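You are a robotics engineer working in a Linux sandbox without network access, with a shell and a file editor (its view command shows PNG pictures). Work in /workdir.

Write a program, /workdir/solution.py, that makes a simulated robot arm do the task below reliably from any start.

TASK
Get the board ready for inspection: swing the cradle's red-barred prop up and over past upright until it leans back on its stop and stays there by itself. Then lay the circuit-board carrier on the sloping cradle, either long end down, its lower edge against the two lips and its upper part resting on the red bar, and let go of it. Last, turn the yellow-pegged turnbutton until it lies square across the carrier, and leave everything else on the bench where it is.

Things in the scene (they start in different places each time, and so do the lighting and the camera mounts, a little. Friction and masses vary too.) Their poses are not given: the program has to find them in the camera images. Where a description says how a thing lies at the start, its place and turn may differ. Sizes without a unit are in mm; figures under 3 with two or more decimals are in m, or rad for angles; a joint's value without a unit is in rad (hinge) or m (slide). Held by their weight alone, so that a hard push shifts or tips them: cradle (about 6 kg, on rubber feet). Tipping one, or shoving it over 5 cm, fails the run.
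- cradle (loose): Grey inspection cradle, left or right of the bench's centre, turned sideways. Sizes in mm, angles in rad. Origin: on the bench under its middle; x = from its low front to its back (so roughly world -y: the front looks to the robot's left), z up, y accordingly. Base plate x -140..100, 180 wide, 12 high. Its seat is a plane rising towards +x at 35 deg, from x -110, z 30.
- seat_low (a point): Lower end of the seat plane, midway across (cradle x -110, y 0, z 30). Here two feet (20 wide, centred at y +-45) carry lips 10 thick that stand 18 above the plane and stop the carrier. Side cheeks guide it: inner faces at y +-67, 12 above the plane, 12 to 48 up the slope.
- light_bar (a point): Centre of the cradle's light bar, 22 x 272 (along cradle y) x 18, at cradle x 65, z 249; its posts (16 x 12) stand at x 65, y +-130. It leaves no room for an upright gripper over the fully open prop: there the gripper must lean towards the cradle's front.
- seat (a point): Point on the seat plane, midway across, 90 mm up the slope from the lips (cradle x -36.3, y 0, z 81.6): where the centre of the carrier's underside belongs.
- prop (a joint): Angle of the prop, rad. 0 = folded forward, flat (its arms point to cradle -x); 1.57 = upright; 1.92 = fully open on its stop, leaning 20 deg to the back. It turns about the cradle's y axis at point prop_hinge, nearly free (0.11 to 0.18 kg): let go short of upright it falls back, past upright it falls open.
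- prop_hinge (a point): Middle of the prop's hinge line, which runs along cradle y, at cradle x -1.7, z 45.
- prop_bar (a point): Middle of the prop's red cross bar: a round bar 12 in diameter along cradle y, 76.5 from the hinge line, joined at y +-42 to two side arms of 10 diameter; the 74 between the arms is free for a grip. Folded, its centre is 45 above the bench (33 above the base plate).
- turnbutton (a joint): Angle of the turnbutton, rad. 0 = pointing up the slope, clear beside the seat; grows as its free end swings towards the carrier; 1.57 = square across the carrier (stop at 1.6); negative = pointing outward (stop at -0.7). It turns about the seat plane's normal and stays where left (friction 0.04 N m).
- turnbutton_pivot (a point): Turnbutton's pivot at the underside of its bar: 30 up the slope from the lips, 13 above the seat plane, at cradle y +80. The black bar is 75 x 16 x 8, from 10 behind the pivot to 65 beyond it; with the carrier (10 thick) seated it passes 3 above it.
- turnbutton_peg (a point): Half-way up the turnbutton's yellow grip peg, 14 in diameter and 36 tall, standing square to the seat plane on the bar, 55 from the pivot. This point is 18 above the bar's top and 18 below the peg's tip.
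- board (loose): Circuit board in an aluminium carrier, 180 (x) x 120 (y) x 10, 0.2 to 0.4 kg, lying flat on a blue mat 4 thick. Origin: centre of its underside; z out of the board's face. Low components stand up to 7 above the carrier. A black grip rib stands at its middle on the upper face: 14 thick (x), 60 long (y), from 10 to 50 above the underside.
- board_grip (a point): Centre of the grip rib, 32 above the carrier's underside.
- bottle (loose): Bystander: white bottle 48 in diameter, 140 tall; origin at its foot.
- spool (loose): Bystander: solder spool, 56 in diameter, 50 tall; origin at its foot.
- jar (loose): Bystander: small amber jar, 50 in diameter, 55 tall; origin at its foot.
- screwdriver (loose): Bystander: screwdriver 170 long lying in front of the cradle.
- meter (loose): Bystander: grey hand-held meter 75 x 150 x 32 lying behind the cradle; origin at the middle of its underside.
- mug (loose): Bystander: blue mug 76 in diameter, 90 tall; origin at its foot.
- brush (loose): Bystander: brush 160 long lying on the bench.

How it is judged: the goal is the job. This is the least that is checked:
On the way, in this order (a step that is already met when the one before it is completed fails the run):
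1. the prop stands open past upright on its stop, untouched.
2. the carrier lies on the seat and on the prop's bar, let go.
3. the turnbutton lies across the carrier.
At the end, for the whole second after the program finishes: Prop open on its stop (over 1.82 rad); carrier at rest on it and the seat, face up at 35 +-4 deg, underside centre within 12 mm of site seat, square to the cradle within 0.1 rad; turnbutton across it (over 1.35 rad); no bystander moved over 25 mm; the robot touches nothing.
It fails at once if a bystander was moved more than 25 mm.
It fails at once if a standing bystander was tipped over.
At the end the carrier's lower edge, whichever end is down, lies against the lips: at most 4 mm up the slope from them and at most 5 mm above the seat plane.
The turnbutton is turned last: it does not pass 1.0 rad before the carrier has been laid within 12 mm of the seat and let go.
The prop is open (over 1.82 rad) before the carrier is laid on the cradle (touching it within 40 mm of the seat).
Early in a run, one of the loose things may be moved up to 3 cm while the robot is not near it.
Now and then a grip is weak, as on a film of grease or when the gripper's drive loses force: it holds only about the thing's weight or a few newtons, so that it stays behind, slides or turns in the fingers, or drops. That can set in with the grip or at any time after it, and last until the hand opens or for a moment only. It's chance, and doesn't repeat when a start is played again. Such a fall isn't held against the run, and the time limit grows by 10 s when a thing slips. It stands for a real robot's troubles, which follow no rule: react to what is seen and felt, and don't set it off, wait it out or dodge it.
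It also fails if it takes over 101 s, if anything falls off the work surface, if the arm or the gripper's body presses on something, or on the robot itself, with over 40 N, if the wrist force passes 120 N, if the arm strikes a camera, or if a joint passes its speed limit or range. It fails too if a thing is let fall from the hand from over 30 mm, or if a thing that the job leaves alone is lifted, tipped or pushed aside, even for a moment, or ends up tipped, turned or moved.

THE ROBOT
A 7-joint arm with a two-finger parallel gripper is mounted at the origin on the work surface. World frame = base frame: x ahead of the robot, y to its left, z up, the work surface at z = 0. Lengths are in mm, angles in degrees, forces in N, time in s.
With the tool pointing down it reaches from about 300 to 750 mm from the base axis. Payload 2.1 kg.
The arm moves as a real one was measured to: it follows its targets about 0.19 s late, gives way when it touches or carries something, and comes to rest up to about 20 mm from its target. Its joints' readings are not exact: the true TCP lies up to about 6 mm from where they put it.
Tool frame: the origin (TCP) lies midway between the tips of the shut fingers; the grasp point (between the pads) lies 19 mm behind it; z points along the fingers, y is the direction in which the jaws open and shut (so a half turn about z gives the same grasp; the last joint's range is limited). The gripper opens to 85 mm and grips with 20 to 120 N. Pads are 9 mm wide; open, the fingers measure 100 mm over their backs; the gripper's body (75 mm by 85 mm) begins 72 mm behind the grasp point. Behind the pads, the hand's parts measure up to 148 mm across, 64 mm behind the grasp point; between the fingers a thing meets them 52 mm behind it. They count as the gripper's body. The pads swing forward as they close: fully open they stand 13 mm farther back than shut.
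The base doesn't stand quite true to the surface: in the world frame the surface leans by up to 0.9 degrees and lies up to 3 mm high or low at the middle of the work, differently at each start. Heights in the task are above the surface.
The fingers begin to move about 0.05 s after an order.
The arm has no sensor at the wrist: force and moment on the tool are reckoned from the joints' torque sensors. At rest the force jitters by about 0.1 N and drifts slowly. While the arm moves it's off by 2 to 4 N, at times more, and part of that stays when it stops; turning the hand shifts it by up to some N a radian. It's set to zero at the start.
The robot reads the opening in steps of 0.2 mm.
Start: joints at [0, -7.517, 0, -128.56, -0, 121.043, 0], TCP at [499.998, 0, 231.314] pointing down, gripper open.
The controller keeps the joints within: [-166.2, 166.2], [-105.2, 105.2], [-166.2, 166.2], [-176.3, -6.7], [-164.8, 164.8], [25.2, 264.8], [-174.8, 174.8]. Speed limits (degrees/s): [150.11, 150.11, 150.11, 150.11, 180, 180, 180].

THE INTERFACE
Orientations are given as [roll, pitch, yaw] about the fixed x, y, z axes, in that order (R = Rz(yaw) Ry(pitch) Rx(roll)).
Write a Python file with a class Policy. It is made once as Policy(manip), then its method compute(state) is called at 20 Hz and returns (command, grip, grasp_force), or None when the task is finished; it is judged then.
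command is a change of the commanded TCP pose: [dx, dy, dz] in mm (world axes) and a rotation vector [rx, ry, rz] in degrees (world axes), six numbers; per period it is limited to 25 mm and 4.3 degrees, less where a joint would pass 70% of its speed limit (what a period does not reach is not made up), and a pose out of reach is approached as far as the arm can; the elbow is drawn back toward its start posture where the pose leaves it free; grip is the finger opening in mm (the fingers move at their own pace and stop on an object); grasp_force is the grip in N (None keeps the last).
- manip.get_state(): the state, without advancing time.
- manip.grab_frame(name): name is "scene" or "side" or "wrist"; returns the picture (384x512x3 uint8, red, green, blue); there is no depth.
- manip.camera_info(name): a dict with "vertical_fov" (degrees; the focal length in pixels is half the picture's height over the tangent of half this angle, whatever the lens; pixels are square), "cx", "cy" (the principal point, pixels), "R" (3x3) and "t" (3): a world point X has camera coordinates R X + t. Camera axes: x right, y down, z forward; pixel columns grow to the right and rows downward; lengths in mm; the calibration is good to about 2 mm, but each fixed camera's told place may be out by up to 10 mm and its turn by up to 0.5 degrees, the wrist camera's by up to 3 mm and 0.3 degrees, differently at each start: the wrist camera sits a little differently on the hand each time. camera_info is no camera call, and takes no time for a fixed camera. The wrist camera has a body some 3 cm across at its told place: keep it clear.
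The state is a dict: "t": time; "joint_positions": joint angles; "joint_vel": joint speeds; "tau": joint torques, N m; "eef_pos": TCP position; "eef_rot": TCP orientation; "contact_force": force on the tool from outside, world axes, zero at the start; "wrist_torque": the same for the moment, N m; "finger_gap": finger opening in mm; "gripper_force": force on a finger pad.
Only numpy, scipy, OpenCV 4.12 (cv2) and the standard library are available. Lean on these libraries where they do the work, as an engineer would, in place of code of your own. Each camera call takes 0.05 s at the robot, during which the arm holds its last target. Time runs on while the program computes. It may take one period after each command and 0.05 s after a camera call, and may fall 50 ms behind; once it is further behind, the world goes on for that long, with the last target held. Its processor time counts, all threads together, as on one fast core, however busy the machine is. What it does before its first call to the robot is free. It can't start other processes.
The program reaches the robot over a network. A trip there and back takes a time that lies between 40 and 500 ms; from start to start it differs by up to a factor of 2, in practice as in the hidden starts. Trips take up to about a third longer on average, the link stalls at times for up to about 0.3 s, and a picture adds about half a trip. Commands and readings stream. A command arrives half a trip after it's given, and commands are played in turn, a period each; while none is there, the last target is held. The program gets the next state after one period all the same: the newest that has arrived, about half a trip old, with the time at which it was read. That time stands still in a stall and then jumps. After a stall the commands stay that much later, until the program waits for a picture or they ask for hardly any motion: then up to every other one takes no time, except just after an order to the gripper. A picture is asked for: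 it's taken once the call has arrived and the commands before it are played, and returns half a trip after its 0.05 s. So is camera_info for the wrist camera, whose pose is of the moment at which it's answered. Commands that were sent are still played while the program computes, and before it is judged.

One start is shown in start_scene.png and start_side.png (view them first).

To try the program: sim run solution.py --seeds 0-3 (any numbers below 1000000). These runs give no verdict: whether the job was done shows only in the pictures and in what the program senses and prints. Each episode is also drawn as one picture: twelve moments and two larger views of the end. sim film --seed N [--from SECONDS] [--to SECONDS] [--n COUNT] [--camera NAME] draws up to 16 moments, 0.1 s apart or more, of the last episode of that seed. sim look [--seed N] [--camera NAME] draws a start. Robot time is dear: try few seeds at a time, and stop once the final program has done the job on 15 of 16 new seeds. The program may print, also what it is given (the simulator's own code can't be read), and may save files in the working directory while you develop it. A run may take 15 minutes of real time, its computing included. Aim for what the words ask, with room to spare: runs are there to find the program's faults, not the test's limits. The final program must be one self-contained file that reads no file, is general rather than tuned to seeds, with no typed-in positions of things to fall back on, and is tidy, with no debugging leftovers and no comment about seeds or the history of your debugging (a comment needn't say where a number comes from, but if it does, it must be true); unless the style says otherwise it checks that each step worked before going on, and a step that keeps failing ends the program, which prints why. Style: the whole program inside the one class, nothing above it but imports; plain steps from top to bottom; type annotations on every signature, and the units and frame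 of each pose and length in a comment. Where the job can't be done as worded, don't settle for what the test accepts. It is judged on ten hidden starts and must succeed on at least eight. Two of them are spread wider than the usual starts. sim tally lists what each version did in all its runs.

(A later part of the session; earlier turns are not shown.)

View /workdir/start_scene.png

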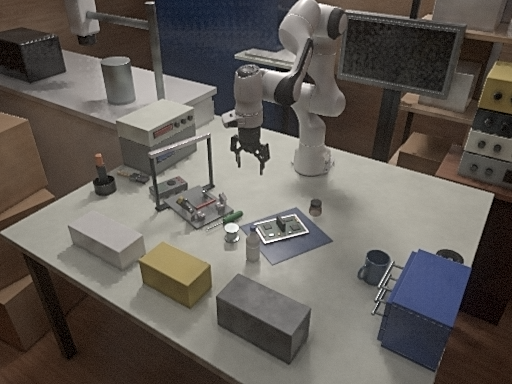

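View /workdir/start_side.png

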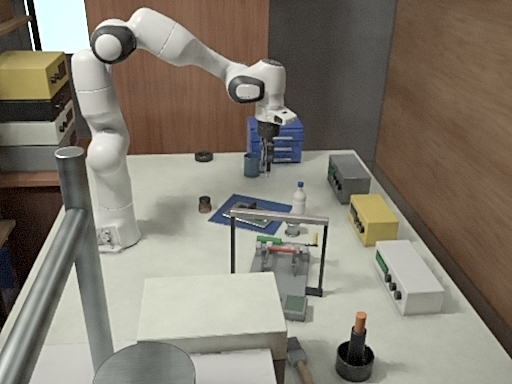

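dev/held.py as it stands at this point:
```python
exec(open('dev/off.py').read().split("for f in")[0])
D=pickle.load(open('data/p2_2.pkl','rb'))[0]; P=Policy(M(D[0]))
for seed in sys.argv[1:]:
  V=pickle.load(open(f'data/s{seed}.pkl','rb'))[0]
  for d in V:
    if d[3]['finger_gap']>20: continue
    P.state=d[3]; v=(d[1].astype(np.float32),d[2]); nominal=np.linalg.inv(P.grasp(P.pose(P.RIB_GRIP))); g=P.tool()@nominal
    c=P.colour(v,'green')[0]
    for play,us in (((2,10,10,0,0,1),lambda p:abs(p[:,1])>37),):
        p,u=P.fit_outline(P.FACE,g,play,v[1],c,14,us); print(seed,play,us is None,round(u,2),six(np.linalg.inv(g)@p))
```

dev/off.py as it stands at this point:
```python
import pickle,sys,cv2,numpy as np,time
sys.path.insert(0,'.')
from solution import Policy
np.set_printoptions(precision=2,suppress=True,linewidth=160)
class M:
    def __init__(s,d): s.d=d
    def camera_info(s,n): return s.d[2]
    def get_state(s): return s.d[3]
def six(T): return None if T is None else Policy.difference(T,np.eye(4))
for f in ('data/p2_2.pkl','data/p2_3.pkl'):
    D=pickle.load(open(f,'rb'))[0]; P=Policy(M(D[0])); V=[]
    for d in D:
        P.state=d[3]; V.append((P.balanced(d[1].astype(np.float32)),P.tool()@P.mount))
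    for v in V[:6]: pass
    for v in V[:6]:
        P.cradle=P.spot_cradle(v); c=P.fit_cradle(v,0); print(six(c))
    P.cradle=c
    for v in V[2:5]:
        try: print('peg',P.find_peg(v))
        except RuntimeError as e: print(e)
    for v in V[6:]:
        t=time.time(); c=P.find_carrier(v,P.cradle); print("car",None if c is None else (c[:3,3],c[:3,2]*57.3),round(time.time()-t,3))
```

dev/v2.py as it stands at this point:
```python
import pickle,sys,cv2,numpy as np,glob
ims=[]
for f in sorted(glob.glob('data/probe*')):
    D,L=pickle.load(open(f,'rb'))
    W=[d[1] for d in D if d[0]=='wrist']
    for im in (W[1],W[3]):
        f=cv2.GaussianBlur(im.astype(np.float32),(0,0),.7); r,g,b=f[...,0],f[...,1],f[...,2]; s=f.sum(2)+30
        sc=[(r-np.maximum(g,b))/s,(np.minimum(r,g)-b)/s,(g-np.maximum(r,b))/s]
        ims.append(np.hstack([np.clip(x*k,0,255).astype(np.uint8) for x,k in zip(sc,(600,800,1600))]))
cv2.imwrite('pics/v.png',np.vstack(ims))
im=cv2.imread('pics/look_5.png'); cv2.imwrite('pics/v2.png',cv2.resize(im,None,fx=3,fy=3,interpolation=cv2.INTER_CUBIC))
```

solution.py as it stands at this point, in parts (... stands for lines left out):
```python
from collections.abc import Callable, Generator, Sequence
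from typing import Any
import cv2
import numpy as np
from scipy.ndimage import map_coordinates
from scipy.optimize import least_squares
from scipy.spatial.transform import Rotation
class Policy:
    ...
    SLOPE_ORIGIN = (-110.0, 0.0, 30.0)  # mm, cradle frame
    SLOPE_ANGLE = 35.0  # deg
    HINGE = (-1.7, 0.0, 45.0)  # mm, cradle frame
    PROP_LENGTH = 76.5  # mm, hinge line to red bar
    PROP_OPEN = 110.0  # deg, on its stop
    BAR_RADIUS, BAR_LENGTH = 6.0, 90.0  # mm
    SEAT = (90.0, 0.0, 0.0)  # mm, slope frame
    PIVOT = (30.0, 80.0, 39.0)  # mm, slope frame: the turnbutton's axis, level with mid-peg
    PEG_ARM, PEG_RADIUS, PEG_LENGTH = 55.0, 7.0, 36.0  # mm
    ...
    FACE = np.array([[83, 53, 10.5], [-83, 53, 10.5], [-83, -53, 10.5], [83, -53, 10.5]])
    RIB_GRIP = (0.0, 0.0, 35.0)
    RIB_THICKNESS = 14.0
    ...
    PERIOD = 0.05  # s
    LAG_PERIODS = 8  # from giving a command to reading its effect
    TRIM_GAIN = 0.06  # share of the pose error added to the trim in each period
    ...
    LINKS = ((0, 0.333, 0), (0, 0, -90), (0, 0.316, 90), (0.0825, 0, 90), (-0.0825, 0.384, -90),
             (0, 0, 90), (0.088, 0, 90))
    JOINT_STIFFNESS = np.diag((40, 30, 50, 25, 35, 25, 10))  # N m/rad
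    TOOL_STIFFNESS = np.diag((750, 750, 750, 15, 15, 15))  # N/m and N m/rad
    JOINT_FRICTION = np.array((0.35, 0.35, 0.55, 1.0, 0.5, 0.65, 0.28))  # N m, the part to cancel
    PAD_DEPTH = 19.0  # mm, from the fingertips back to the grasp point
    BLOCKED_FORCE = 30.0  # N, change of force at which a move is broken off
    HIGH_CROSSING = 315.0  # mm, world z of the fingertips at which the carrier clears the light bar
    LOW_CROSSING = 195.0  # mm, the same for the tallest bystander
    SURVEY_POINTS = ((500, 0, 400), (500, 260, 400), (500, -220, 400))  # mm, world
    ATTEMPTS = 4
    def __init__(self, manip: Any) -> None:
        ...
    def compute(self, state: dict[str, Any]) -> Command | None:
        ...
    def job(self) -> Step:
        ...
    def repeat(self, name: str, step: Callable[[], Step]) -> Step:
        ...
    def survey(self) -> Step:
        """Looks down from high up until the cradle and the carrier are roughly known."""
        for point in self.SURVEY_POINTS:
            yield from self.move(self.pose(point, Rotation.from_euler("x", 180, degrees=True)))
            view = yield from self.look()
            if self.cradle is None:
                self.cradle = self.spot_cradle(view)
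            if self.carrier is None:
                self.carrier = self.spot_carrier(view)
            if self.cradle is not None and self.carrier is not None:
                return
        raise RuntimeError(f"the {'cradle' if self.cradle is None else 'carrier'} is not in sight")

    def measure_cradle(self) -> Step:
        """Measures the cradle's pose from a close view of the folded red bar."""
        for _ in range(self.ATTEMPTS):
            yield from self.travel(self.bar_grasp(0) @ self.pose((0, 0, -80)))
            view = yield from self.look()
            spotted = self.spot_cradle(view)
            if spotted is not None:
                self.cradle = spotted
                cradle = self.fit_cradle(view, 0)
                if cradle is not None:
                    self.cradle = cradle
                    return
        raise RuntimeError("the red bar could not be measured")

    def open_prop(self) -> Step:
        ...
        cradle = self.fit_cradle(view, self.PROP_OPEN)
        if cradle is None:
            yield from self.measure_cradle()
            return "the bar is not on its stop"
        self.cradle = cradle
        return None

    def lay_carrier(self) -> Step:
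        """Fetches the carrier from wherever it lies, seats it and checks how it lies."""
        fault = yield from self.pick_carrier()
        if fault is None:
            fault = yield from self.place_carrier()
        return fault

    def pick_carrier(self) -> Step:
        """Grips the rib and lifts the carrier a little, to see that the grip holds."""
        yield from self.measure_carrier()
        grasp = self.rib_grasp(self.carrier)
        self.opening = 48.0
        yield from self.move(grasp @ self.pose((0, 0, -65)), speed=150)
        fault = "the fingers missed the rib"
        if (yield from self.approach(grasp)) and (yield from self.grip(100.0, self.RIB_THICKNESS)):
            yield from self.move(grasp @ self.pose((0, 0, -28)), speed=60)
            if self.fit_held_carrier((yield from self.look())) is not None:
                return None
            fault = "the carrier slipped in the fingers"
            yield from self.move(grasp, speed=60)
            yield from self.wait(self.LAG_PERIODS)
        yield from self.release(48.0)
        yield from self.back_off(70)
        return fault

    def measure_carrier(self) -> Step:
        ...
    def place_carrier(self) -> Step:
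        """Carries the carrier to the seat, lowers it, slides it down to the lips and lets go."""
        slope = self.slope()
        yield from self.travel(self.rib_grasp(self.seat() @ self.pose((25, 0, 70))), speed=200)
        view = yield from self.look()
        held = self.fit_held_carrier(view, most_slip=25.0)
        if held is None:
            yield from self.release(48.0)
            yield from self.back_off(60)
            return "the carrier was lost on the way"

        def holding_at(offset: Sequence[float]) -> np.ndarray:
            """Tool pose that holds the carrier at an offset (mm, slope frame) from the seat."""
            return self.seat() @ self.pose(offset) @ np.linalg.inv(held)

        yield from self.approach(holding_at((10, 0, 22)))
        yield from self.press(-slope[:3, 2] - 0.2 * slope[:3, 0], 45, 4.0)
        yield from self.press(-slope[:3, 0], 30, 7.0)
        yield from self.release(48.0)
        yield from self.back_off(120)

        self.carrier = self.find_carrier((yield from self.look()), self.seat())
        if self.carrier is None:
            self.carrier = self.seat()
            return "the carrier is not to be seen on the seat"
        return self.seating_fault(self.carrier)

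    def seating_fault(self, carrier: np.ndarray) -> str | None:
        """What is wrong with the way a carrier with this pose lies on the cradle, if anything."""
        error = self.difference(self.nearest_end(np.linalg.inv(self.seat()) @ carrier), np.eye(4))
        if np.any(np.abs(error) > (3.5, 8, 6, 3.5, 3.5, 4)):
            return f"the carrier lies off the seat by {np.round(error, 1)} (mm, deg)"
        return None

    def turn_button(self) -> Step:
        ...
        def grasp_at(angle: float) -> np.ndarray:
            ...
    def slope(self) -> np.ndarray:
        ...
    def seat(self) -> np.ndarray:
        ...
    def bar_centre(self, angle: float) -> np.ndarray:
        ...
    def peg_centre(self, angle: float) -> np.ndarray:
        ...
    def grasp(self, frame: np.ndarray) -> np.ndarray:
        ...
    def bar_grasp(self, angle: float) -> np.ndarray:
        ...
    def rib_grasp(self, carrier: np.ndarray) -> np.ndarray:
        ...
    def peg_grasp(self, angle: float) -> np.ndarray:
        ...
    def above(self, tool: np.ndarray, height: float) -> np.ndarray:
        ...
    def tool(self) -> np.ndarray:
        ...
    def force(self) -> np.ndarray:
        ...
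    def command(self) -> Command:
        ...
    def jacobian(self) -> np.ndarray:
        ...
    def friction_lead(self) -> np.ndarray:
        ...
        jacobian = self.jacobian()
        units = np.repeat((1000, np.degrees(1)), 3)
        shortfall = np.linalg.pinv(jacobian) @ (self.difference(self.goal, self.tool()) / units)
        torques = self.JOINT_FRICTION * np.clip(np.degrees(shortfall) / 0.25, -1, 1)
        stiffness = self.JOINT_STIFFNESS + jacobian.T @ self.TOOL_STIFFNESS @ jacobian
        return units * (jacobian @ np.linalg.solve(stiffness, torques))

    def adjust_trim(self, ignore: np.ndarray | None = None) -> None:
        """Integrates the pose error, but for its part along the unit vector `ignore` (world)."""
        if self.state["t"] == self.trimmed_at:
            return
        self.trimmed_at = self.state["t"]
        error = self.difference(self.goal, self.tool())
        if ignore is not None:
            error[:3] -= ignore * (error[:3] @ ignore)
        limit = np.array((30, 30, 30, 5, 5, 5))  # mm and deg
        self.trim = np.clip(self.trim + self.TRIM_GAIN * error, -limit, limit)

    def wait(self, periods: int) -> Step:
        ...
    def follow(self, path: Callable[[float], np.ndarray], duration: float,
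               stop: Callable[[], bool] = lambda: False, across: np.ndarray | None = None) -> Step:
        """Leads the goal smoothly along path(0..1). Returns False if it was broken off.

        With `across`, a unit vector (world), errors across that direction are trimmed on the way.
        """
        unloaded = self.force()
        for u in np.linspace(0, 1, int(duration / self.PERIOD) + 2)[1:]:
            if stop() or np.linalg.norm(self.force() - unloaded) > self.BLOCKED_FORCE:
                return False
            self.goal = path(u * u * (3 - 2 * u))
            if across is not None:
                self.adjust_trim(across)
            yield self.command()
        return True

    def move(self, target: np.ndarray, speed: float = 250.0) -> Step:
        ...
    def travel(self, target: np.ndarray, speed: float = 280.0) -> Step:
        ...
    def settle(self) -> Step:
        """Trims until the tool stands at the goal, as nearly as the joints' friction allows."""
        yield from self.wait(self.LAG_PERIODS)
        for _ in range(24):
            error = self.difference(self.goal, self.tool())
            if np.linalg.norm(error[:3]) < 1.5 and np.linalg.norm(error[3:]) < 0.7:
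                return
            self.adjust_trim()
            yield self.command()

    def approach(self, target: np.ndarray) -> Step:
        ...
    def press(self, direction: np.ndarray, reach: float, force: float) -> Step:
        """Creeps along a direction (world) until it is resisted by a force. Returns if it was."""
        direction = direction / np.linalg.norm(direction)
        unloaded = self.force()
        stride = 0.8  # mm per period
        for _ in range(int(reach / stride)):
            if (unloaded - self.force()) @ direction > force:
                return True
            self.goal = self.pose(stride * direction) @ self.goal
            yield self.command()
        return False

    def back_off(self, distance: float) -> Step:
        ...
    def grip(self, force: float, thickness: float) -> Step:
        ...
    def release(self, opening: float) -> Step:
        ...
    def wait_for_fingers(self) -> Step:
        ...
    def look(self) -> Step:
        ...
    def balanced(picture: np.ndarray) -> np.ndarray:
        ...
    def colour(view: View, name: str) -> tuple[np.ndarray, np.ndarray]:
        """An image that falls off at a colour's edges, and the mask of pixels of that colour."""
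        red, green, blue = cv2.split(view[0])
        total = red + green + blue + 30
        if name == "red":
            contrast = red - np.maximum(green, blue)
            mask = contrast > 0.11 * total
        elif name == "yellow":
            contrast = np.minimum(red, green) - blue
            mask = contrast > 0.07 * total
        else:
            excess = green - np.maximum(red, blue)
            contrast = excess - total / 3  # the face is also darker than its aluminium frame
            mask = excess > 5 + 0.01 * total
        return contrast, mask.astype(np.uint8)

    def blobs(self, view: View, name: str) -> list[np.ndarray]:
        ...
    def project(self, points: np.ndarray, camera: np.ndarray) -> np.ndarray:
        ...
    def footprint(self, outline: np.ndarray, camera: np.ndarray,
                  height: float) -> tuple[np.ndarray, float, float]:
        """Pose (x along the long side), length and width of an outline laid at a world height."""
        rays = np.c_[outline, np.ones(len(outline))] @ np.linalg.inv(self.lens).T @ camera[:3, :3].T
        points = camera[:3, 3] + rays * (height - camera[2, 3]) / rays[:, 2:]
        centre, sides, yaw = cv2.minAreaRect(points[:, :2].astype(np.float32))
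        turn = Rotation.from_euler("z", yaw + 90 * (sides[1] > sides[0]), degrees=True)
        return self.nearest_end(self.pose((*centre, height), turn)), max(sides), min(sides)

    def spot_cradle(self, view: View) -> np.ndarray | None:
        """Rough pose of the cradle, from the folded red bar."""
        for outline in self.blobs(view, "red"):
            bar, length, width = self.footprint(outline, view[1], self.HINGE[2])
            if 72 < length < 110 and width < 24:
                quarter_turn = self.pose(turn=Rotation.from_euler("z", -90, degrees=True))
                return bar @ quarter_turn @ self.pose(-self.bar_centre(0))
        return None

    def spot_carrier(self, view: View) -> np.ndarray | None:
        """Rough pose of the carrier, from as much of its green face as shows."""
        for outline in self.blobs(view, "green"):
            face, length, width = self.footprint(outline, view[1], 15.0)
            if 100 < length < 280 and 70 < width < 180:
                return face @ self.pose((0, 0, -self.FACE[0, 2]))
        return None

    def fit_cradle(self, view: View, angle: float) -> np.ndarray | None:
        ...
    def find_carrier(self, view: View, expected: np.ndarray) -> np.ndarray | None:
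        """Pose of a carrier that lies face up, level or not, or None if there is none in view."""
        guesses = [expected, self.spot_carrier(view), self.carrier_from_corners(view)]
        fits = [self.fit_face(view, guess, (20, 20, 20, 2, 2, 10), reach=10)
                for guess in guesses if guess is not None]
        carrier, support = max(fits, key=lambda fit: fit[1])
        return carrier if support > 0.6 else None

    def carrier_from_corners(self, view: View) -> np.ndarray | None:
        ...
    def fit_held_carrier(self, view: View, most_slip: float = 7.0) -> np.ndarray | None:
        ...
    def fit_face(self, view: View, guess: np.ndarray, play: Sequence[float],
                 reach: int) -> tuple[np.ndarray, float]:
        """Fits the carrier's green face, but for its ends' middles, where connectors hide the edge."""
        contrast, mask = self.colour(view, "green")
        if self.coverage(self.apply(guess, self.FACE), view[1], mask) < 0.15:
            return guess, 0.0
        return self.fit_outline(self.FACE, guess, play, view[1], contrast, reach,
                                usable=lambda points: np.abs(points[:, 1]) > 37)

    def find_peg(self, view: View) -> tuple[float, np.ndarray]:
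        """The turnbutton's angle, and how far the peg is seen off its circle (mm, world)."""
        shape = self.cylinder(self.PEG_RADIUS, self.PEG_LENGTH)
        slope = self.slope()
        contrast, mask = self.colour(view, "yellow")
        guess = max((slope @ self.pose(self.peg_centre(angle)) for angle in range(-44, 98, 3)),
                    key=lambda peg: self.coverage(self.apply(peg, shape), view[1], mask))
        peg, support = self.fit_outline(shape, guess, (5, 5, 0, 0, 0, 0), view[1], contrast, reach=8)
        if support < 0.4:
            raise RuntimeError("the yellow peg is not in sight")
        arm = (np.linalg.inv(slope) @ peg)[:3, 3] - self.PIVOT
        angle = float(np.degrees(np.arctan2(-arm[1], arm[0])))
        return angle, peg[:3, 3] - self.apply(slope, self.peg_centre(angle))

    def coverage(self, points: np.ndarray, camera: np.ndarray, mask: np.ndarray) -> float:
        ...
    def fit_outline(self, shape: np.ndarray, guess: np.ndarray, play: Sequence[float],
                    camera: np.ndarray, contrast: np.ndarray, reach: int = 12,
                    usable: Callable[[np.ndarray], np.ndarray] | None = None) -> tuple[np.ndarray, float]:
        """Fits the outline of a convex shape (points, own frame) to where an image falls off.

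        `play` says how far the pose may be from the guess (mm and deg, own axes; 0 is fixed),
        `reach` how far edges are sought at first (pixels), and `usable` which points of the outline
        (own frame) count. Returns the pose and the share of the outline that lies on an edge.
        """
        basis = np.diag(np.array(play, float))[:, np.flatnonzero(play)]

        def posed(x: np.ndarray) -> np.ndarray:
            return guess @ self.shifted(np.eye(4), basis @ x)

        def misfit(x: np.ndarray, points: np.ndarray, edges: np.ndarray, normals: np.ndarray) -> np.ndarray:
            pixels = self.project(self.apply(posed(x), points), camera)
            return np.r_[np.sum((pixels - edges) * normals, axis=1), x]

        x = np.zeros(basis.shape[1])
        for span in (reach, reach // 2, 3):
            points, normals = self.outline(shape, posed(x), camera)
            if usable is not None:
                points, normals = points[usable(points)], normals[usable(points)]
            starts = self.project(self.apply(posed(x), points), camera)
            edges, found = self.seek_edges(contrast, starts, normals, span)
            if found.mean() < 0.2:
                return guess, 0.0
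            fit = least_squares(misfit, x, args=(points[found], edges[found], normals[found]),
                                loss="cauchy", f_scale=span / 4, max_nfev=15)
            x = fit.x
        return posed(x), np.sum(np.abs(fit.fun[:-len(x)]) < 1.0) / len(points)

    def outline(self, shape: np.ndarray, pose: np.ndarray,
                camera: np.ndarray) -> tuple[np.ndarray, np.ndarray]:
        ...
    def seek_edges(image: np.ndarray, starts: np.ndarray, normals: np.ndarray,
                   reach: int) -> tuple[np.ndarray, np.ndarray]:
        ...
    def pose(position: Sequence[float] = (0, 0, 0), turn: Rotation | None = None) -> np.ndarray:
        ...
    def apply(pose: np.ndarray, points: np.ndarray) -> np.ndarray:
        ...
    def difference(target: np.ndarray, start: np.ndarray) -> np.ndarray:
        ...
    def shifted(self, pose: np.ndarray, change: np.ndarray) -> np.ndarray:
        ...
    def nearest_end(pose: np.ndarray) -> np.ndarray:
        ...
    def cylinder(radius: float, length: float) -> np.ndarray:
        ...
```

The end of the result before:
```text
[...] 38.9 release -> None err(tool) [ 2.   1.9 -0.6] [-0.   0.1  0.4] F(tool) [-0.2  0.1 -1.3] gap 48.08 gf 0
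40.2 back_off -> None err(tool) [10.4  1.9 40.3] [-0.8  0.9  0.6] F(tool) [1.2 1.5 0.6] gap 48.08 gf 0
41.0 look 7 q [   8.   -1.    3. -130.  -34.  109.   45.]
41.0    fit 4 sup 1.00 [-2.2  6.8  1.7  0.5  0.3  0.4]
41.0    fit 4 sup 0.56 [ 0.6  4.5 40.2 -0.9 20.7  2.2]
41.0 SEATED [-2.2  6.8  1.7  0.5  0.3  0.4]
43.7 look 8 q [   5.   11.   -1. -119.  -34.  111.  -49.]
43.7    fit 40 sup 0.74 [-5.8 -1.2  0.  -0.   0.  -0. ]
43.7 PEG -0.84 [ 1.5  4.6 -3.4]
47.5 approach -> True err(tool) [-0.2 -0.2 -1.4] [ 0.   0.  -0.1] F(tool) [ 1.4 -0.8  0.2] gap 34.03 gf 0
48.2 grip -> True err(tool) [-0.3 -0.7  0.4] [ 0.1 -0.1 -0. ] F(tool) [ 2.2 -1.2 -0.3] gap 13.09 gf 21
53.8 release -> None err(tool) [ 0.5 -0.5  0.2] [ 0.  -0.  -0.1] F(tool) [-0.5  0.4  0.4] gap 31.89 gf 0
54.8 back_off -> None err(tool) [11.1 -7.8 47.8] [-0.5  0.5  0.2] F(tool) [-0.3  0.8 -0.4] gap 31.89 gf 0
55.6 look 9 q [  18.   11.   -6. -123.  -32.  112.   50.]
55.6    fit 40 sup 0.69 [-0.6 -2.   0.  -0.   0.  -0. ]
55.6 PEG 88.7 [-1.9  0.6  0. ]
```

```bash
cd /workdir; cat > dev/ov2.py <<'E'
exec(open('dev/off.py').read().split("for f in")[0])
D=pickle.load(open('data/p2_2.pkl','rb'))[0]; P=Policy(M(D[0])); rows=[]
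for seed in (1,2):
  V,L,E,c,K=pickle.load(open(f'data/s{seed}.pkl','rb')); vs=[(d[1].astype(np.float32),d[2]) for d in V]
  P.cradle=P.spot_cradle(vs[2]); c0=P.cradle=P.fit_cradle(vs[2],0); out=[]
  for i in (2,3):
    im=cv2.resize(V[i][1],None,fx=2.5,fy=2.5,interpolation=cv2.INTER_CUBIC)
    for T,col in ((c0,(255,255,0)),(c,(0,255,255))):
      P.cradle=T; S=P.slope()
      shapes=[P.apply(T,np.array([[-140,-90,12],[100,-90,12],[100,90,12],[-140,90,12]])),P.apply(T,np.array([[-1.7,-50,45],[-1.7,50,45]]))]
      for y in (-45,45): shapes.append(P.apply(S,np.array([[0,y-10,18],[-10,y-10,18],[-10,y+10,18],[0,y+10,18]])))
      for sh in shapes: cv2.polylines(im,[((P.project(sh,vs[i][1])+.5)*2.5).astype(np.int32)],True,col)
    out.append(im[140:780,100:1100])
  rows.append(np.hstack(out))
  out=[cv2.resize(V[i][1],None,fx=2,fy=2,interpolation=cv2.INTER_CUBIC)[230:700,:1000] for i in (5,6)]
  rows.append(np.hstack(out))
cv2.imwrite('pics/v.png',np.vstack(rows)[...,::-1])
E
python3 dev/ov2.py
```

View /workdir/pics/v.png

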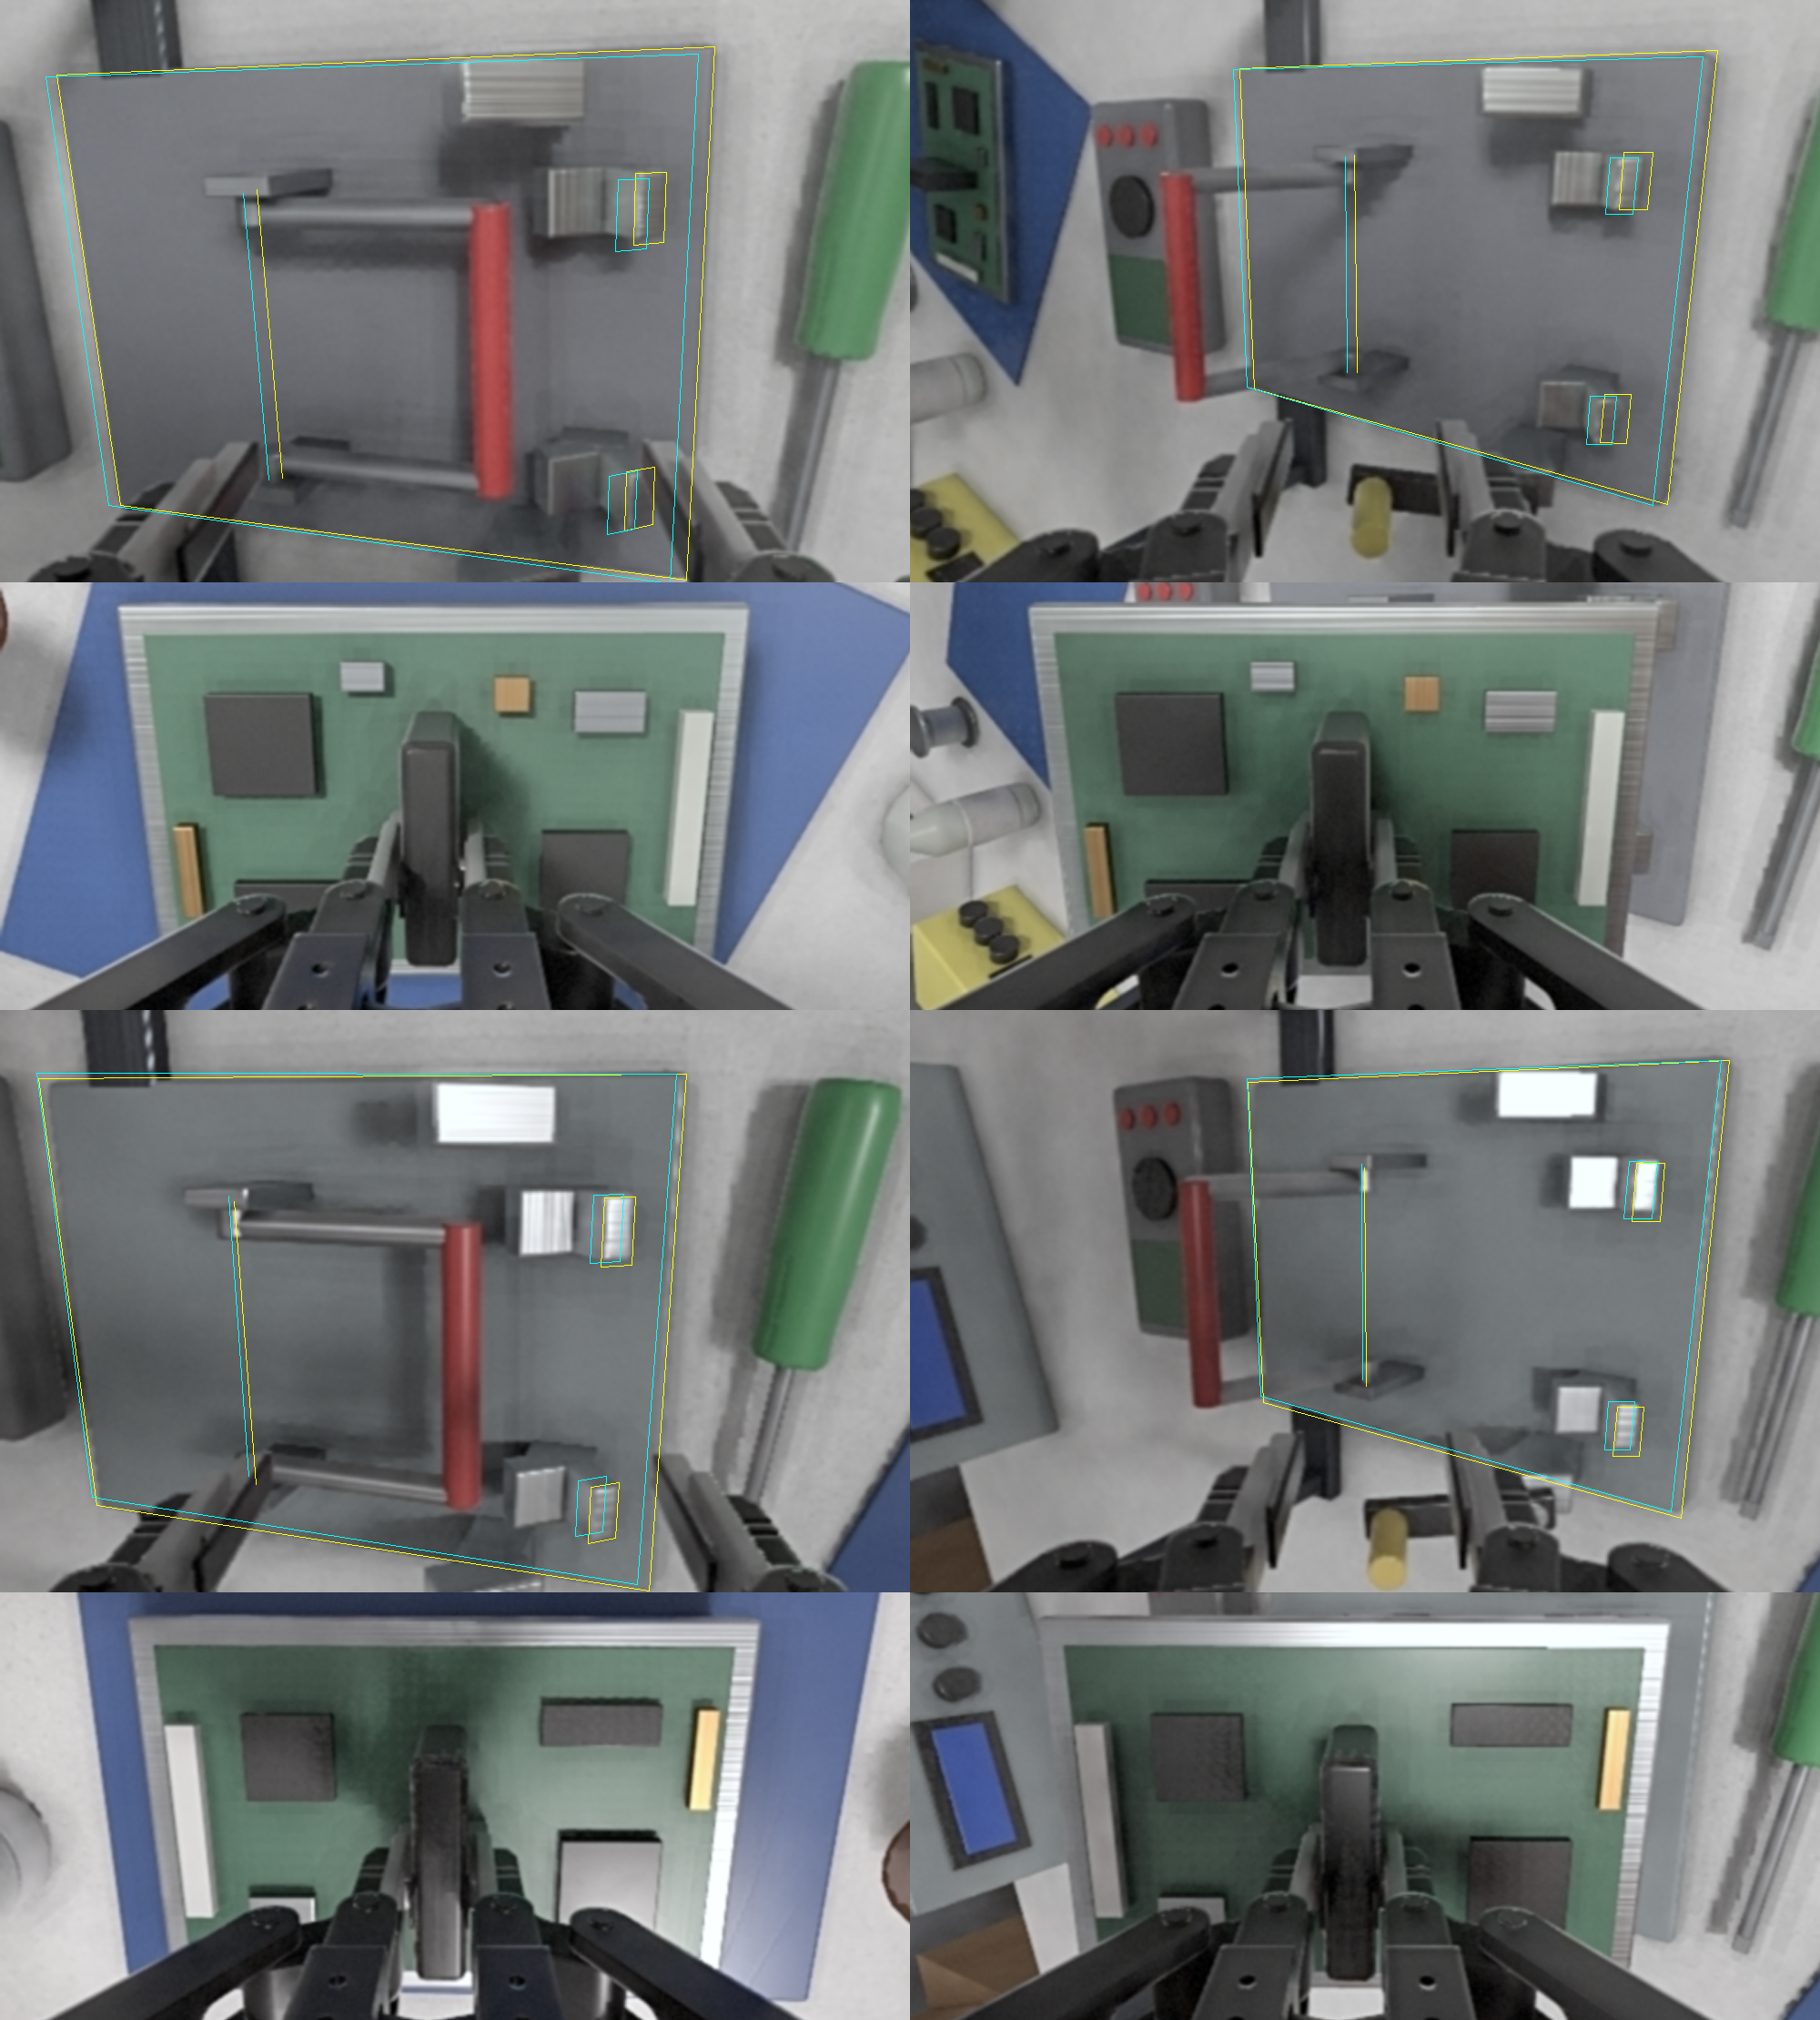

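```bash
cd /workdir; python3 - <<'E'
s=open('solution.py').read()
def rep(a,b,n=1):
    global s
    assert s.count(a)>=1,a
    s=s.replace(a,b)
def between(a,b,new):
    global s
    i=s.index(a); j=s.index(b,i); s=s[:i]+new+s[j:]
between('        """An image that falls off','    def blobs','''        """How strongly each pixel shows a colour, and the mask of pixels of that colour."""
        red, green, blue = cv2.split(view[0])
        total = red + green + blue + 30
        if name == "red":
            strength, least = red - np.maximum(green, blue), 0.11 * total
        elif name == "yellow":
            strength, least = np.minimum(red, green) - blue, 0.07 * total
        else:
            strength, least = 2 * (green - np.maximum(red, blue)), 10 + 0.02 * total
        return strength, (strength > least).astype(np.uint8)

''')
between('        """Fits the carrier\'s green face','    def find_peg','''        """Fits the carrier's face by its colour, then by the sharper edge of its bright frame."""
        green, mask = self.colour(view, "green")
        if self.coverage(self.apply(guess, self.FACE), view[1], mask) < 0.15:
            return guess, 0.0

        def clear_of_connectors(points: np.ndarray) -> np.ndarray:
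            return np.abs(points[:, 1]) > 37  # mm, carrier frame

        rough, _ = self.fit_outline(self.FACE, guess, play, view[1], green, reach, clear_of_connectors)
        dark_green = green / 2 - view[0].mean(axis=2)
        return self.fit_outline(self.FACE, rough, play, view[1], dark_green, 4, clear_of_connectors)

''')
rep('for span in (reach, reach // 2, 3):','for span in (reach, reach // 2 + 1, 3):')
rep('reach=18','reach=20'); rep('2, 2, 10), reach=10','2, 2, 10), reach=14')
between('    def spot_cradle','    def spot_carrier','''    def spot_cradle(self, view: View, angle: float = 0.0, shortest: float = 72.0) -> np.ndarray | None:
        """Rough pose of the cradle from the red bar at a prop angle.

        The bar's end nearer the robot must show, with at least `shortest` of its length.
        """
        centre = self.bar_centre(angle)
        bench = 0.0 if self.cradle is None else self.cradle[2, 3]  # mm, world z
        for outline in self.blobs(view, "red"):
            bar, length, width = self.footprint(outline, view[1], bench + centre[2])
            if shortest < length < 110 and width < 24:
                middle = self.pose((max(self.BAR_LENGTH - length, 0) / 2, 0, 0),
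                                   Rotation.from_euler("z", -90, degrees=True))
                return bar @ middle @ self.pose(-centre)
        return None

''')
between('        view = yield from self.look()\n        cradle = self.fit_cradle(view, self.PROP_OPEN)','    def lay_carrier','''        if self.fit_cradle((yield from self.look()), self.PROP_OPEN) is None:
            yield from self.measure_cradle()
            return "the bar is not on its stop"
        return None

''')
between('        slope = self.slope()\n        yield from self.travel','        def holding_at','''        beside_seat = self.seat() @ self.pose((30, 65, 95))  # the red bar shows past the carrier
        yield from self.travel(self.rib_grasp(beside_seat), speed=200)
        view = yield from self.look()
        held = self.fit_held_carrier(view, most_slip=25.0)
        if held is None:
            yield from self.release(48.0)
            return "the carrier was lost on the way"
        cradle = self.spot_cradle(view, self.PROP_OPEN, shortest=22.0)
        if cradle is None:
            raise RuntimeError("the prop no longer stands open")
        if np.linalg.norm(cradle[:2, 3] - self.cradle[:2, 3]) > 9:
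            print("The cradle has been moved.")
            self.cradle = cradle

''')
between('        yield from self.approach(holding_at','        yield from self.release(48.0)\n        yield from self.back_off(120)','''        up_slope, _, normal = self.slope()[:3, :3].T
        yield from self.move(holding_at((22, 0, 70)), speed=150)
        yield from self.approach(holding_at((10, 0, 24)))
        yield from self.press(-normal - 0.15 * up_slope, 50, 4.0)
        on_lips = yield from self.press(-up_slope, 45, 9.0)
''')
rep('''        return self.seating_fault(self.carrier)''','''        return self.seating_fault(self.carrier) if on_lips else "the lips were not felt"''')
rep('(3.5, 8, 6, 3.5, 3.5, 4)','(5, 9, 7, 3.5, 3.5, 4)')
between('    def adjust_trim','        limit = np.array','''    def adjust_trim(self, part: np.ndarray) -> None:
        """Integrates a part of the pose error, picked out by a 3x3 projection (world axes)."""
        if self.state["t"] == self.trimmed_at:
            return
        self.trimmed_at = self.state["t"]
        error = self.difference(self.goal, self.tool())
        error[:3] = part @ error[:3]
''')
rep('self.adjust_trim(across)','self.adjust_trim(np.eye(3) - np.outer(across, across))')
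rep('self.adjust_trim()','self.adjust_trim(np.eye(3))')
rep('''            self.goal = self.pose(stride * direction) @ self.goal
''','''            self.goal = self.pose(stride * direction) @ self.goal
            self.adjust_trim(np.outer(self.cradle[:3, 1], self.cradle[:3, 1]))
''')
rep('''        """Creeps along a direction (world) until it is resisted by a force. Returns if it was."""''','''        """Creeps along a direction (world), keeping its line across the cradle, until resisted.

        Returns whether the force was met within the reach.
        """''')
open('solution.py','w').write(s)
E
cat > dev/held.py <<'E'
exec(open('dev/off.py').read().split("for f in")[0])
D=pickle.load(open('data/p2_2.pkl','rb'))[0]; P=Policy(M(D[0]))
for seed in sys.argv[1:]:
  V=pickle.load(open(f'data/s{seed}.pkl','rb'))[0]
  for d in V:
    if d[3]['finger_gap']>20: continue
    P.state=d[3]; v=(d[1].astype(np.float32),d[2]); nominal=np.linalg.inv(P.grasp(P.pose(P.RIB_GRIP))); g=P.tool()@nominal
    print(seed,*[(round(float(u),2),six(np.linalg.inv(g)@p)[[0,1,2,5]]) for p,u in (P.fit_face(v,g@P.pose((0,0,dz)),(2,10,10,0,0,1),20) for dz in (0,20))])
E
python3 dev/held.py 0 1 2; python3 dev/off.py | grep car
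```

```text
0 (0.57, array([-0.15, -0.78, 15.81,  0.2 ])) (0.24, array([-1.09, -3.38, 14.53, -2.56]))
0 (0.58, array([-1.35,  0.7 ,  3.08,  0.25])) (0.56, array([ 3.69, -0.52, 13.43,  0.2 ]))
1 (0.34, array([  2.16, -10.91,  19.52,   1.58])) (0.53, array([-0.23, -3.12, 14.11,  0.27]))
1 (0.54, array([ 5.  , -2.56,  9.75,  0.01])) (0.54, array([ 5.01, -2.56,  9.71,  0.  ]))
2 (0.4, array([-0.86, -3.11, 16.32, -0.7 ])) (0.54, array([-1.48, -2.65, 16.35, -0.14]))
2 (0.56, array([-1.13, -0.94,  1.97, -0.23])) (0.56, array([-1.13, -0.94,  1.97, -0.23]))
car (array([556.52, 170.18,  54.1 ]), array([-7.77, -9.5 , 55.97])) 0.13
car (array([559.01, 170.77,  63.16]), array([-0.34,  0.17, 57.3 ])) 0.105
car (array([558.11, 186.32,  60.15]), array([-0.7 ,  0.41, 57.29])) 0.101
car (array([555.84, 160.53,  41.12]), array([-1.41, -0.18, 57.28])) 0.122
car (array([556.15, 163.52,  54.04]), array([-9.01,  7.01, 56.15])) 0.112
car (array([ 458.97, -322.87,   54.02]), array([-1.28,  2.24, 57.24])) 0.118
car (array([ 460.48, -320.32,   41.83]), array([ 1.05, -0.83, 57.28])) 0.13
car (array([ 461.36, -308.12,   43.18]), array([ 0.28,  4.43, 57.13])) 0.124
car (array([ 462.81, -318.93,   34.79]), array([-0.52,  3.28, 57.2 ])) 0.089
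car (array([ 469.1 , -318.26,   36.58]), array([-0.34,  3.99, 57.16])) 0.085
```

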